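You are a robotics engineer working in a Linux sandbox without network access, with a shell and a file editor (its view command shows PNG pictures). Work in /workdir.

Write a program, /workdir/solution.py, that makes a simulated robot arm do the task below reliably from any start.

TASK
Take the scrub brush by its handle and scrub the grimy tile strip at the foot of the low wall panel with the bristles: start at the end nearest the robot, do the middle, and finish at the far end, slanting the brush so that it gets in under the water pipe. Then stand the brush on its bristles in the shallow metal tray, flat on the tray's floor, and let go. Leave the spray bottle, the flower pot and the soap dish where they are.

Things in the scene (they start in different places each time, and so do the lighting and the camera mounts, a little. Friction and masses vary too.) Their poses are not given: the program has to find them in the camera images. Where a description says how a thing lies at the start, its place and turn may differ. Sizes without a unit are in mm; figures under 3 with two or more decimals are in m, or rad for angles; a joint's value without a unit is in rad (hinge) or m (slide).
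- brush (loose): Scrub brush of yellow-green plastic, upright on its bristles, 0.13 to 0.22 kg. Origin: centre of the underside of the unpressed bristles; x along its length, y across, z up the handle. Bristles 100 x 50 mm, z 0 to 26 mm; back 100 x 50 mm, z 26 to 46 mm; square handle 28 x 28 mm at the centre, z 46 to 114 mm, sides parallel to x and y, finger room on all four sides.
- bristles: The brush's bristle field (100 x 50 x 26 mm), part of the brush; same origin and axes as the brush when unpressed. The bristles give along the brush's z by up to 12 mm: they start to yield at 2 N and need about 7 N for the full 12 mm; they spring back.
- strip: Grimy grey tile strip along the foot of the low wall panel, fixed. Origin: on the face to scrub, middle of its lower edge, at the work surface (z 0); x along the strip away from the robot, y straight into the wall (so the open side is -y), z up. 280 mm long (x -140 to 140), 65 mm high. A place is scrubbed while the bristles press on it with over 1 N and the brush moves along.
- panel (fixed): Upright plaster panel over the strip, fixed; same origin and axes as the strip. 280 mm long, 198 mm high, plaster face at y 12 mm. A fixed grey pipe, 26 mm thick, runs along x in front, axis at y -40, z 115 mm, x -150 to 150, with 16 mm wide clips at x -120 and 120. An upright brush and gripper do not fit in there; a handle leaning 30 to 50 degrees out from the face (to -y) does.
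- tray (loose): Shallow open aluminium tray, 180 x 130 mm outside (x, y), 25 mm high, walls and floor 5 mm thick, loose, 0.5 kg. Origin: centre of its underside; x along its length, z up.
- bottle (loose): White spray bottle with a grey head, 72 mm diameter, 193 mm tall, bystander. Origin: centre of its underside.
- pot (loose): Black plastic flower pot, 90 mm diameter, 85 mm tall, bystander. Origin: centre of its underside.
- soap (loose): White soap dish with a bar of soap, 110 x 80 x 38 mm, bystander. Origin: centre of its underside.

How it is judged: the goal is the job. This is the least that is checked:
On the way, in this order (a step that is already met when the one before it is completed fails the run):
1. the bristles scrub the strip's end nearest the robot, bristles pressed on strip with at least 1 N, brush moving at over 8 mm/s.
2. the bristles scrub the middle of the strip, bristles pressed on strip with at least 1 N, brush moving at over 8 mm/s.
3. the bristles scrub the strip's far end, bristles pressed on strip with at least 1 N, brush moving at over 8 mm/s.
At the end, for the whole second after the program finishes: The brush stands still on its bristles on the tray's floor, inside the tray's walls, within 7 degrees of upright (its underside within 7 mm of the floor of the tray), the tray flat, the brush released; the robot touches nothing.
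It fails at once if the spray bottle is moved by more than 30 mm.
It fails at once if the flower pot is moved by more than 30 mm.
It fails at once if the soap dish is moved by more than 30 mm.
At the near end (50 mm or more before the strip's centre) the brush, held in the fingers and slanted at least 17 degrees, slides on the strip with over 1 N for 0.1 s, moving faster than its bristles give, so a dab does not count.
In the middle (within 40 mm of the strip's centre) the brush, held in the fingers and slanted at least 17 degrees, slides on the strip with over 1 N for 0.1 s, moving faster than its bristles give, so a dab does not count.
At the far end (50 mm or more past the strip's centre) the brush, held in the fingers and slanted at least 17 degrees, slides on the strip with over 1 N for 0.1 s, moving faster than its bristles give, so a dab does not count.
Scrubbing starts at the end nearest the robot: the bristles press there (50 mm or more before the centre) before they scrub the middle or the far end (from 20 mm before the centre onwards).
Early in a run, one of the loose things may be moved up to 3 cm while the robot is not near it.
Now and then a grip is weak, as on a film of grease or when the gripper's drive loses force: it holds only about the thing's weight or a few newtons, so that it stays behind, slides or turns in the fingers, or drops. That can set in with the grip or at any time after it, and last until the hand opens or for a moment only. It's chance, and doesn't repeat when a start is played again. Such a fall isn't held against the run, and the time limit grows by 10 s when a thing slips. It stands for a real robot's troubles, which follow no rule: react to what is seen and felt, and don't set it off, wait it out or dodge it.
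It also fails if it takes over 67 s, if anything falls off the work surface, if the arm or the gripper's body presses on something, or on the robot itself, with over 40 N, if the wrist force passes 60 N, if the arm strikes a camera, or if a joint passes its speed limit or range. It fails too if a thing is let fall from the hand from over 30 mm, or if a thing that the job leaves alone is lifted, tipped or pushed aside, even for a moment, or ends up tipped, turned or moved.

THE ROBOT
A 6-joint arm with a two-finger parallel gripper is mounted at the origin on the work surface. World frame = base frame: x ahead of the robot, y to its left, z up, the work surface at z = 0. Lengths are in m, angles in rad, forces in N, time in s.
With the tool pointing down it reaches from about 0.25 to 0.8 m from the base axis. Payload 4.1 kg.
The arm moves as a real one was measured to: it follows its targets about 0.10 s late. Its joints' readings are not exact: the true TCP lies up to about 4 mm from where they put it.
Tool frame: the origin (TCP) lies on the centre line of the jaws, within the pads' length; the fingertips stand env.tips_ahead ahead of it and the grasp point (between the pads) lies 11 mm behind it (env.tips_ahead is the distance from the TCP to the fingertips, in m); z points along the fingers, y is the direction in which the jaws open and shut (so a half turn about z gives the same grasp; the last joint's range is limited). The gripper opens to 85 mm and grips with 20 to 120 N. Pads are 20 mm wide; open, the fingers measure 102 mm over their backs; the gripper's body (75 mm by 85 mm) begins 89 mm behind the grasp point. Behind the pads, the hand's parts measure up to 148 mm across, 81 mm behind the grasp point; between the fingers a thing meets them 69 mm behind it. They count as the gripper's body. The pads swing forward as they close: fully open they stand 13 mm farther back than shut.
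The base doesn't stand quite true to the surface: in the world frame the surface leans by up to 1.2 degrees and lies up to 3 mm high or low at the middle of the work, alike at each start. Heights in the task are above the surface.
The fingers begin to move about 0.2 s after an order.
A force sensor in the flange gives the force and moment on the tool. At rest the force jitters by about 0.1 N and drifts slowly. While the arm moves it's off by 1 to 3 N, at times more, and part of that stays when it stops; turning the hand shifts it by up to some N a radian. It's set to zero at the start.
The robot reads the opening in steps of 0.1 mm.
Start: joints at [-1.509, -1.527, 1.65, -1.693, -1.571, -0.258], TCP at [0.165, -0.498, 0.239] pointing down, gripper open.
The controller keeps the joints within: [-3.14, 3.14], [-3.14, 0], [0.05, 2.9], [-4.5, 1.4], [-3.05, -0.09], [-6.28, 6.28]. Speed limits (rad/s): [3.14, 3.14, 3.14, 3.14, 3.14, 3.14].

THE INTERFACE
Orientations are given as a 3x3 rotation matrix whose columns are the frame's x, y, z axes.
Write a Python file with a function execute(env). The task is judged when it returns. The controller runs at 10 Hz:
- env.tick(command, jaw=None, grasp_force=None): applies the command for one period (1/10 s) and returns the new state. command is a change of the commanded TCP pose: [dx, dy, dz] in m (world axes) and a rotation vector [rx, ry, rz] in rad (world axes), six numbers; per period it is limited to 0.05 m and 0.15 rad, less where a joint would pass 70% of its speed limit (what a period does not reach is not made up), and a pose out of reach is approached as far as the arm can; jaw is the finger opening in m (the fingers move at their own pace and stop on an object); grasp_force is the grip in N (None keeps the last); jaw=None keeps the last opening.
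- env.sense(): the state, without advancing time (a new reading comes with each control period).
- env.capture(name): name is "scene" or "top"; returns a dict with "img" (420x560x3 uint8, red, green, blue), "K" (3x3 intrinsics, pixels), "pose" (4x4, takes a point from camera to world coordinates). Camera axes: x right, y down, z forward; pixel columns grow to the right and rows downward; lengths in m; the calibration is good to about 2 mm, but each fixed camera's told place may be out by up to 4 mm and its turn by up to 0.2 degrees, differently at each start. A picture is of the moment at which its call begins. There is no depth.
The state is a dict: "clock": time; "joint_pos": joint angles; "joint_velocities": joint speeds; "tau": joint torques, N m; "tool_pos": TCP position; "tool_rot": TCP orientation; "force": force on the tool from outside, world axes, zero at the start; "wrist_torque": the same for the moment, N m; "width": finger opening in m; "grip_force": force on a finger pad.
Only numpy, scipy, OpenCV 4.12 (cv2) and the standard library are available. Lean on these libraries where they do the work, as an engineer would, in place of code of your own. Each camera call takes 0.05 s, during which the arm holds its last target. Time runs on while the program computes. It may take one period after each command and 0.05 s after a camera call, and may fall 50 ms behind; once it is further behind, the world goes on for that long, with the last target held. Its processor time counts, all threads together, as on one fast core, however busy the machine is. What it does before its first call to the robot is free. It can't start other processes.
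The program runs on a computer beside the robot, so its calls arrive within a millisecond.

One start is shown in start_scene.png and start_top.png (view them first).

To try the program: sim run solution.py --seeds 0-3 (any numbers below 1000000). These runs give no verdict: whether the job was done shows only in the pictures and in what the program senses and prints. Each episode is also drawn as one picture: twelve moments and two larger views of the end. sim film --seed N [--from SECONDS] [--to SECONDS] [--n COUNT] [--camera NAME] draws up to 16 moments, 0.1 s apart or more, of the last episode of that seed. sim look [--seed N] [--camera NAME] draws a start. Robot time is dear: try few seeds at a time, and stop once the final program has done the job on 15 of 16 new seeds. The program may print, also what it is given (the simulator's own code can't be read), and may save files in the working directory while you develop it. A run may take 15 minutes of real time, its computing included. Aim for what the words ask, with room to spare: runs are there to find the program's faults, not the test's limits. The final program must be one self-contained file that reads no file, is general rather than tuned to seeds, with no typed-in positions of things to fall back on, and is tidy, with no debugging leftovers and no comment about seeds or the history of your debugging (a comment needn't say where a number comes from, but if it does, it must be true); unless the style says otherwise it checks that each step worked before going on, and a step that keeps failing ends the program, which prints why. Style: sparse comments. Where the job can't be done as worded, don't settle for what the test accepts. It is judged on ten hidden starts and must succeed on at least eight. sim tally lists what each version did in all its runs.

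View /workdir/start_scene.png

View /workdir/start_top.png

```bash
cd /workdir; ls -la; sim --help; sim run --help; sim look --help; sim film --help; nproc; python3 -c "import numpy,scipy,cv2;print(numpy.__version__,scipy.__version__,cv2.__version__)"
```

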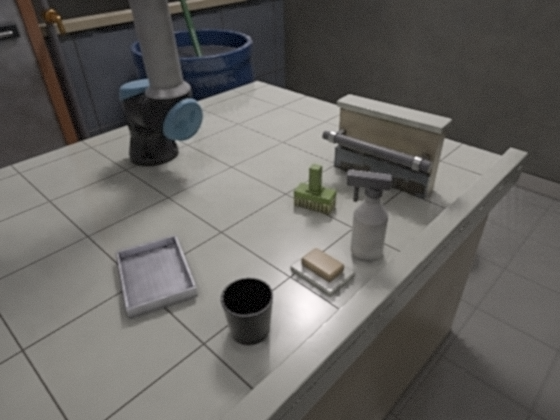

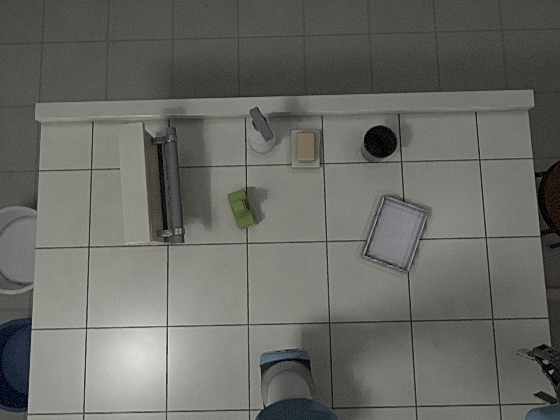

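```text
total 644
drwxr-xr-x  3 agent agent   4096 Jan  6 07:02 .
drwxr-xr-x 23 root  root    4096 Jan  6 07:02 ..
drwxr-xr-x  2 agent agent   4096 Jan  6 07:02 pics
-rw-r--r--  1 agent agent 315715 Jan  1  1970 start_scene.png
-rw-r--r--  1 agent agent 327458 Jan  1  1970 start_top.png
usage: sim [-h] {run,look,film,tally} ...

positional arguments:
  {run,look,film,tally}

options:
  -h, --help            show this help message and exit
usage: sim run [-h] [--seeds SEEDS] [--film] program

positional arguments:
  program

options:
  -h, --help     show this help message and exit
  --seeds SEEDS
  --film
usage: sim look [-h] [--seed SEED] [--camera CAMERA]

options:
  -h, --help       show this help message and exit
  --seed SEED
  --camera CAMERA
usage: sim film [-h] [--seed SEED] [--from START] [--to STOP] [--n N]
                [--camera CAMERA]

options:
  -h, --help       show this help message and exit
  --seed SEED
  --from START
  --to STOP
  --n N
  --camera CAMERA
4
2.3.5 1.16.1 4.12.0
```

```bash
cd /workdir; for s in 0 1 2 3 4 5; do sim look --seed $s --camera top; sim look --seed $s --camera scene; done; ls pics; sim tally
```

```text
picture: /workdir/pics/look_1.png
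picture: /workdir/pics/look_2.png
picture: /workdir/pics/look_3.png
picture: /workdir/pics/look_4.png
picture: /workdir/pics/look_5.png
picture: /workdir/pics/look_6.png
picture: /workdir/pics/look_7.png
picture: /workdir/pics/look_8.png
picture: /workdir/pics/look_9.png
picture: /workdir/pics/look_10.png
picture: /workdir/pics/look_11.png
picture: /workdir/pics/look_12.png
look_1.png
look_10.png
look_11.png
look_12.png
look_2.png
look_3.png
look_4.png
look_5.png
look_6.png
look_7.png
look_8.png
look_9.png
no runs yet
```

```bash
cd /workdir; python3 -c "
import cv2,numpy as np
ims=[cv2.imread(f'pics/look_{i}.png') for i in range(1,13)]
print(ims[0].shape)
cv2.imwrite('m1.png',np.vstack([np.hstack(ims[0:6:2]),np.hstack(ims[1:6:2]),np.hstack(ims[6::2]),np.hstack(ims[7::2])]))
"
```

View /workdir/m1.png

```text
(420, 560, 3)
```

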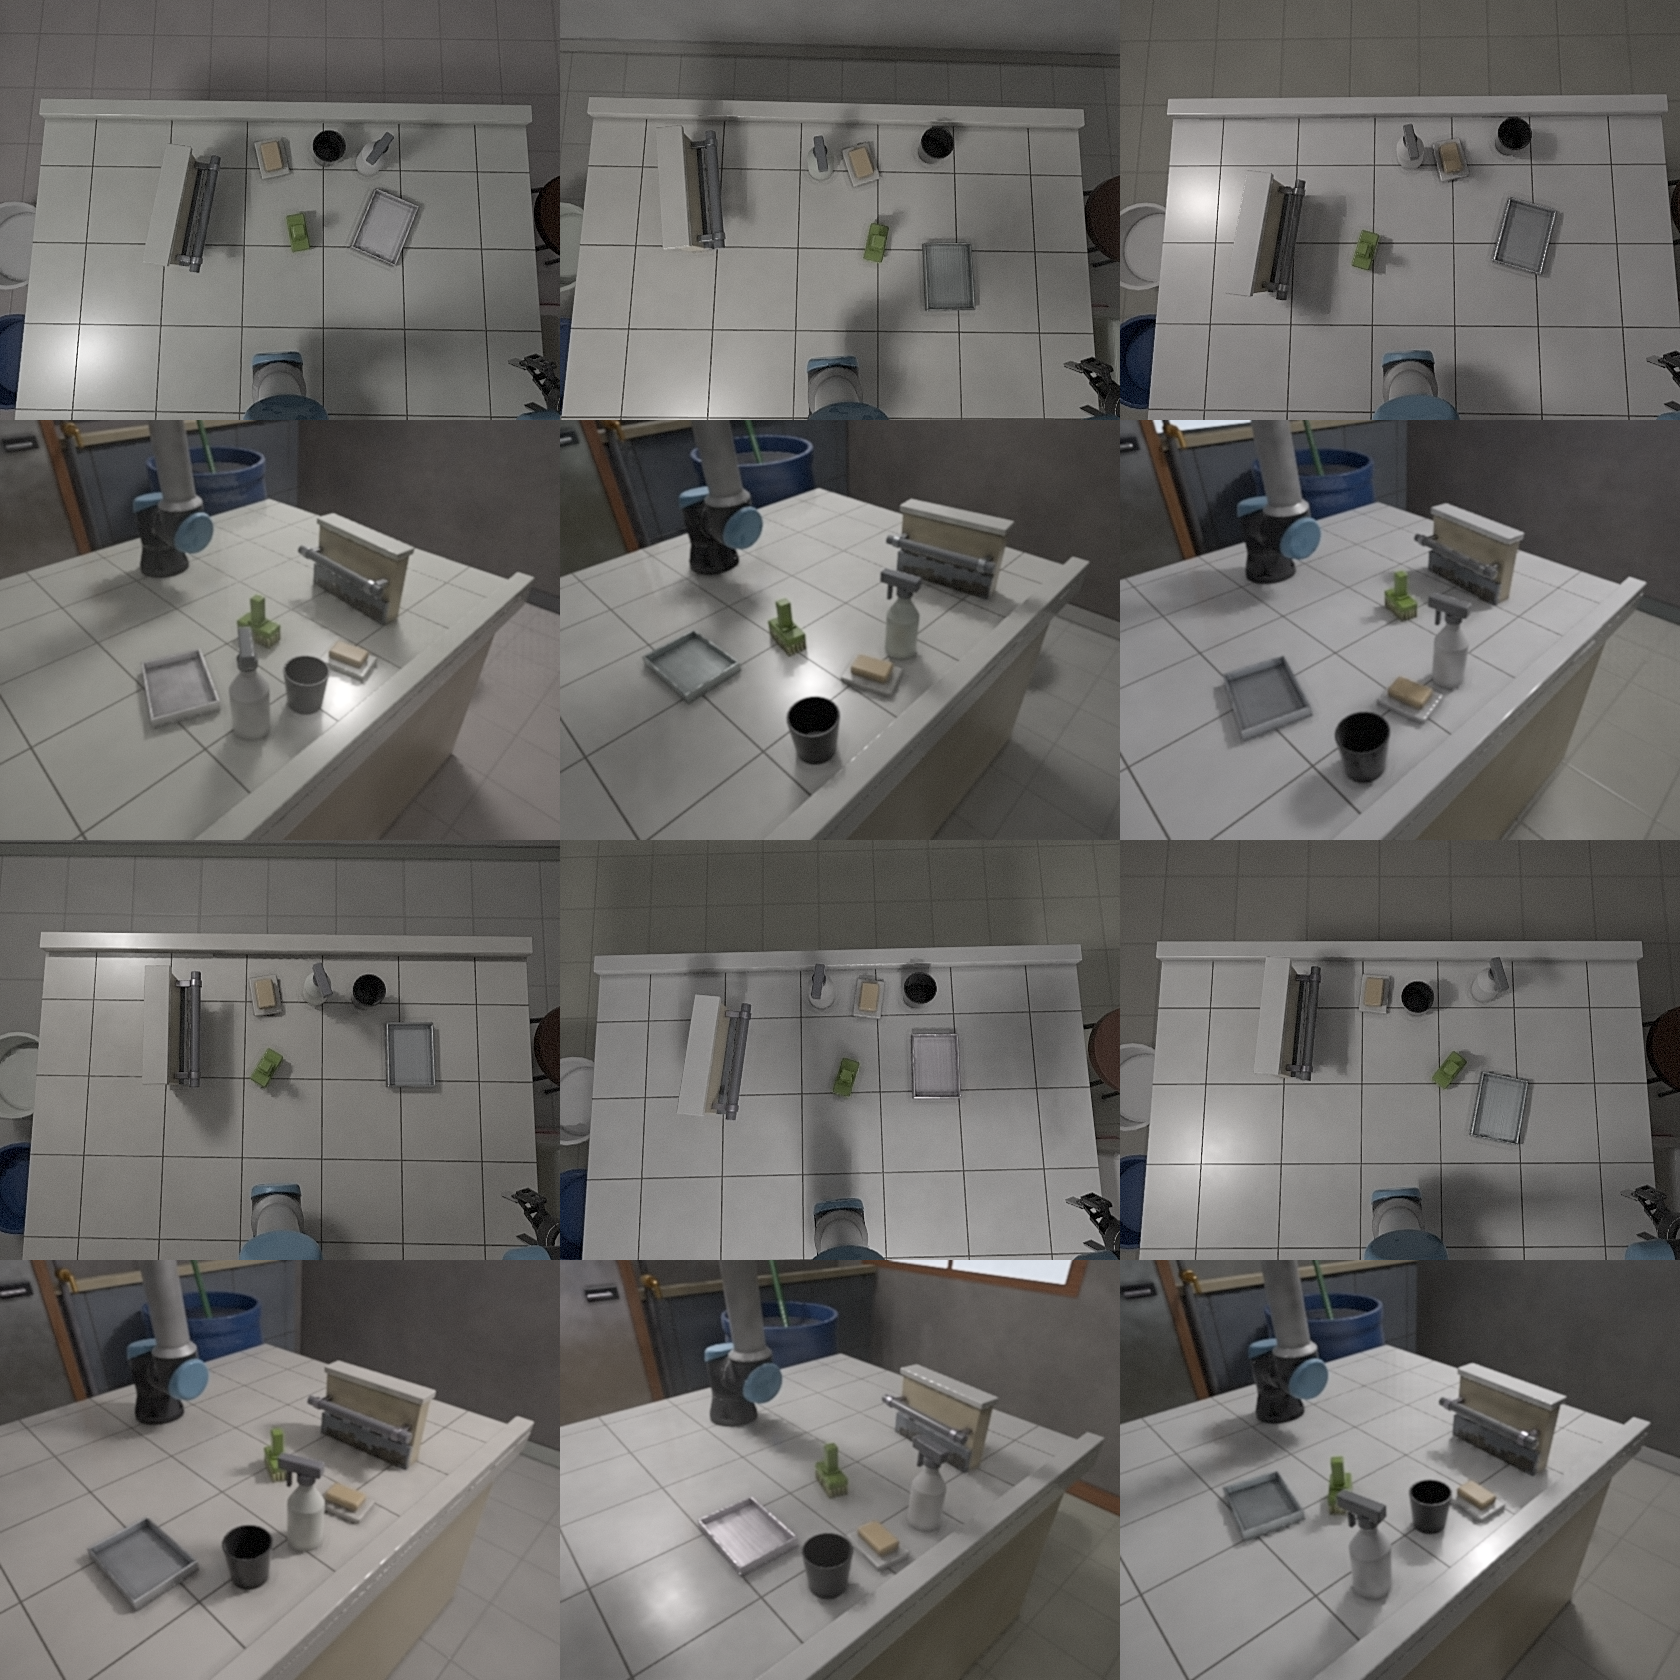

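```bash
cd /workdir; mkdir -p data; cat > cap.py <<'E'
import numpy as np, pickle, time, os
def execute(env):
    d={'top':[],'scene':[]}
    for i in range(3):
        for c in d: d[c].append(env.capture(c))
    d['s']=env.sense()
    print(env.tips_ahead, d['s'], d['top'][0]['K'], d['top'][0]['pose'], d['scene'][0]['K'], d['scene'][0]['pose'], [a for a in dir(env) if a[0]!='_'])
    n=len(os.listdir('/workdir/data'))
    pickle.dump(d,open(f'/workdir/data/{time.time_ns()}.pk','wb'))
E
time sim run cap.py --seeds 0-1; ls data pics
```

```text
seed 0: ran (1.6 s)
  peaks (forces smoothed over 0.04 s; joint_speed as a share of its limit): {'wrist_N': 0.02, 'joint_speed': 0.0}
  printed:
    0.008 {'clock': 0.3, 'joint_pos': array([-1.509096, -1.527096,  1.649604, -1.6932  , -1.5708  , -0.258108]), 'joint_velocities': array([-0.0007803 ,  0.00148225,  0.00131638, -0.00389787, -0.00086924,
            0.00143051]), 'tau': array([-3.37874472e-02, -2.45497360e+01, -2.30059125e+01, -2.55727406e+00,
            3.60157871e-03,  2.31311665e-03]), 'tool_pos': array([ 0.16504298, -0.49836902,  0.23915472]), 'tool_rot': array([[ 3.14384612e-01, -9.49295695e-01, -1.00991294e-05],
           [-9.49295689e-01, -3.14384611e-01,  1.03901781e-04],
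           [-1.01808524e-04, -2.30780611e-05, -9.99999995e-01]]), 'force': array([-0.11214631,  0.01233544, -0.07807497]), 'wrist_torque': array([ 0.02256742, -0.00413865, -0.00111762]), 'grip_force': 0.0, 'width': 0.085351} [[422.07347713   0.         279.3981956 ]
     [  0.         422.07347713 211.77299823]
     [  0.           0.           1.        ]] [[ 0.01240186 -0.98968692  0.14270947  0.3853357 ]
     [-0.99990538 -0.01142525  0.00766074  0.00247841]
     [-0.00595125 -0.14279097 -0.98973498  1.17914004]
     [ 0.          0.          0.          1.        ]] [[413.33738371   0.         285.95979742]
     [  0.         413.33738371 209.38683247]
     [  0.           0.           1.        ]] [[ 0.70264384  0.4088975  -0.58231818  1.12476006]
     [ 0.7115073  -0.39571384  0.58066162 -0.57242661]
     [ 0.00699972 -0.82232195 -0.56897945  0.59641802]
     [ 0.          0.          0.          1.        ]] ['MotionError', 'capture', 'sense', 'tick', 'tips_ahead']
seed 1: ran (1.6 s)
  peaks (forces smoothed over 0.04 s; joint_speed as a share of its limit): {'wrist_N': 0.02, 'joint_speed': 0.0}
  printed:
    0.008 {'clock': 0.3, 'joint_pos': array([-1.509108, -1.52712 ,  1.649604, -1.6932  , -1.570812, -0.258096]), 'joint_velocities': array([ 1.29502095e-03, -5.09661615e-04, -5.27074218e-04, -7.99726062e-04,
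           -9.44770507e-05,  1.54853932e-04]), 'tau': array([-3.02194117e-02, -2.45349476e+01, -2.30259950e+01, -2.54213235e+00,
           -6.22176430e-03,  1.32061434e-02]), 'tool_pos': array([ 0.16503328, -0.4983694 ,  0.2391669 ]), 'tool_rot': array([[ 3.14361828e-01, -9.49303239e-01, -2.05954761e-05],
           [-9.49303236e-01, -3.14361829e-01,  7.92077628e-05],
           [-8.16666173e-05, -5.34854500e-06, -9.99999997e-01]]), 'force': array([-0.16825634, -0.13455624,  0.00299112]), 'wrist_torque': array([ 0.00922793, -0.00353472,  0.00168639]), 'grip_force': 0.0, 'width': 0.085351} [[422.07347713   0.         279.3981956 ]
     [  0.         422.07347713 211.77299823]
     [  0.           0.           1.        ]] [[ 0.01419251 -0.98901306  0.14714531  0.38711619]
     [-0.99967214 -0.01717133 -0.01899359  0.02250247]
     [ 0.02131159 -0.14682751 -0.98893251  1.16273498]
     [ 0.          0.          0.          1.        ]] [[413.33738371   0.         285.95979742]
     [  0.         413.33738371 209.38683247]
     [  0.           0.           1.        ]] [[ 0.72361789  0.40421624 -0.55945185  1.10805349]
     [ 0.69005964 -0.44009326  0.5745743  -0.55227803]
     [-0.01395873 -0.80182738 -0.59739267  0.59895106]
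     [ 0.          0.          0.          1.        ]] ['MotionError', 'capture', 'sense', 'tick', 'tips_ahead']
2 run
data:
1799219037941818770.pk
1799219038035479031.pk

pics:
look_1.png
look_10.png
look_11.png
look_12.png
look_2.png
look_3.png
look_4.png
look_5.png
look_6.png
look_7.png
look_8.png
look_9.png

real	0m4.738s
user	0m0.043s
sys	0m0.011s
```

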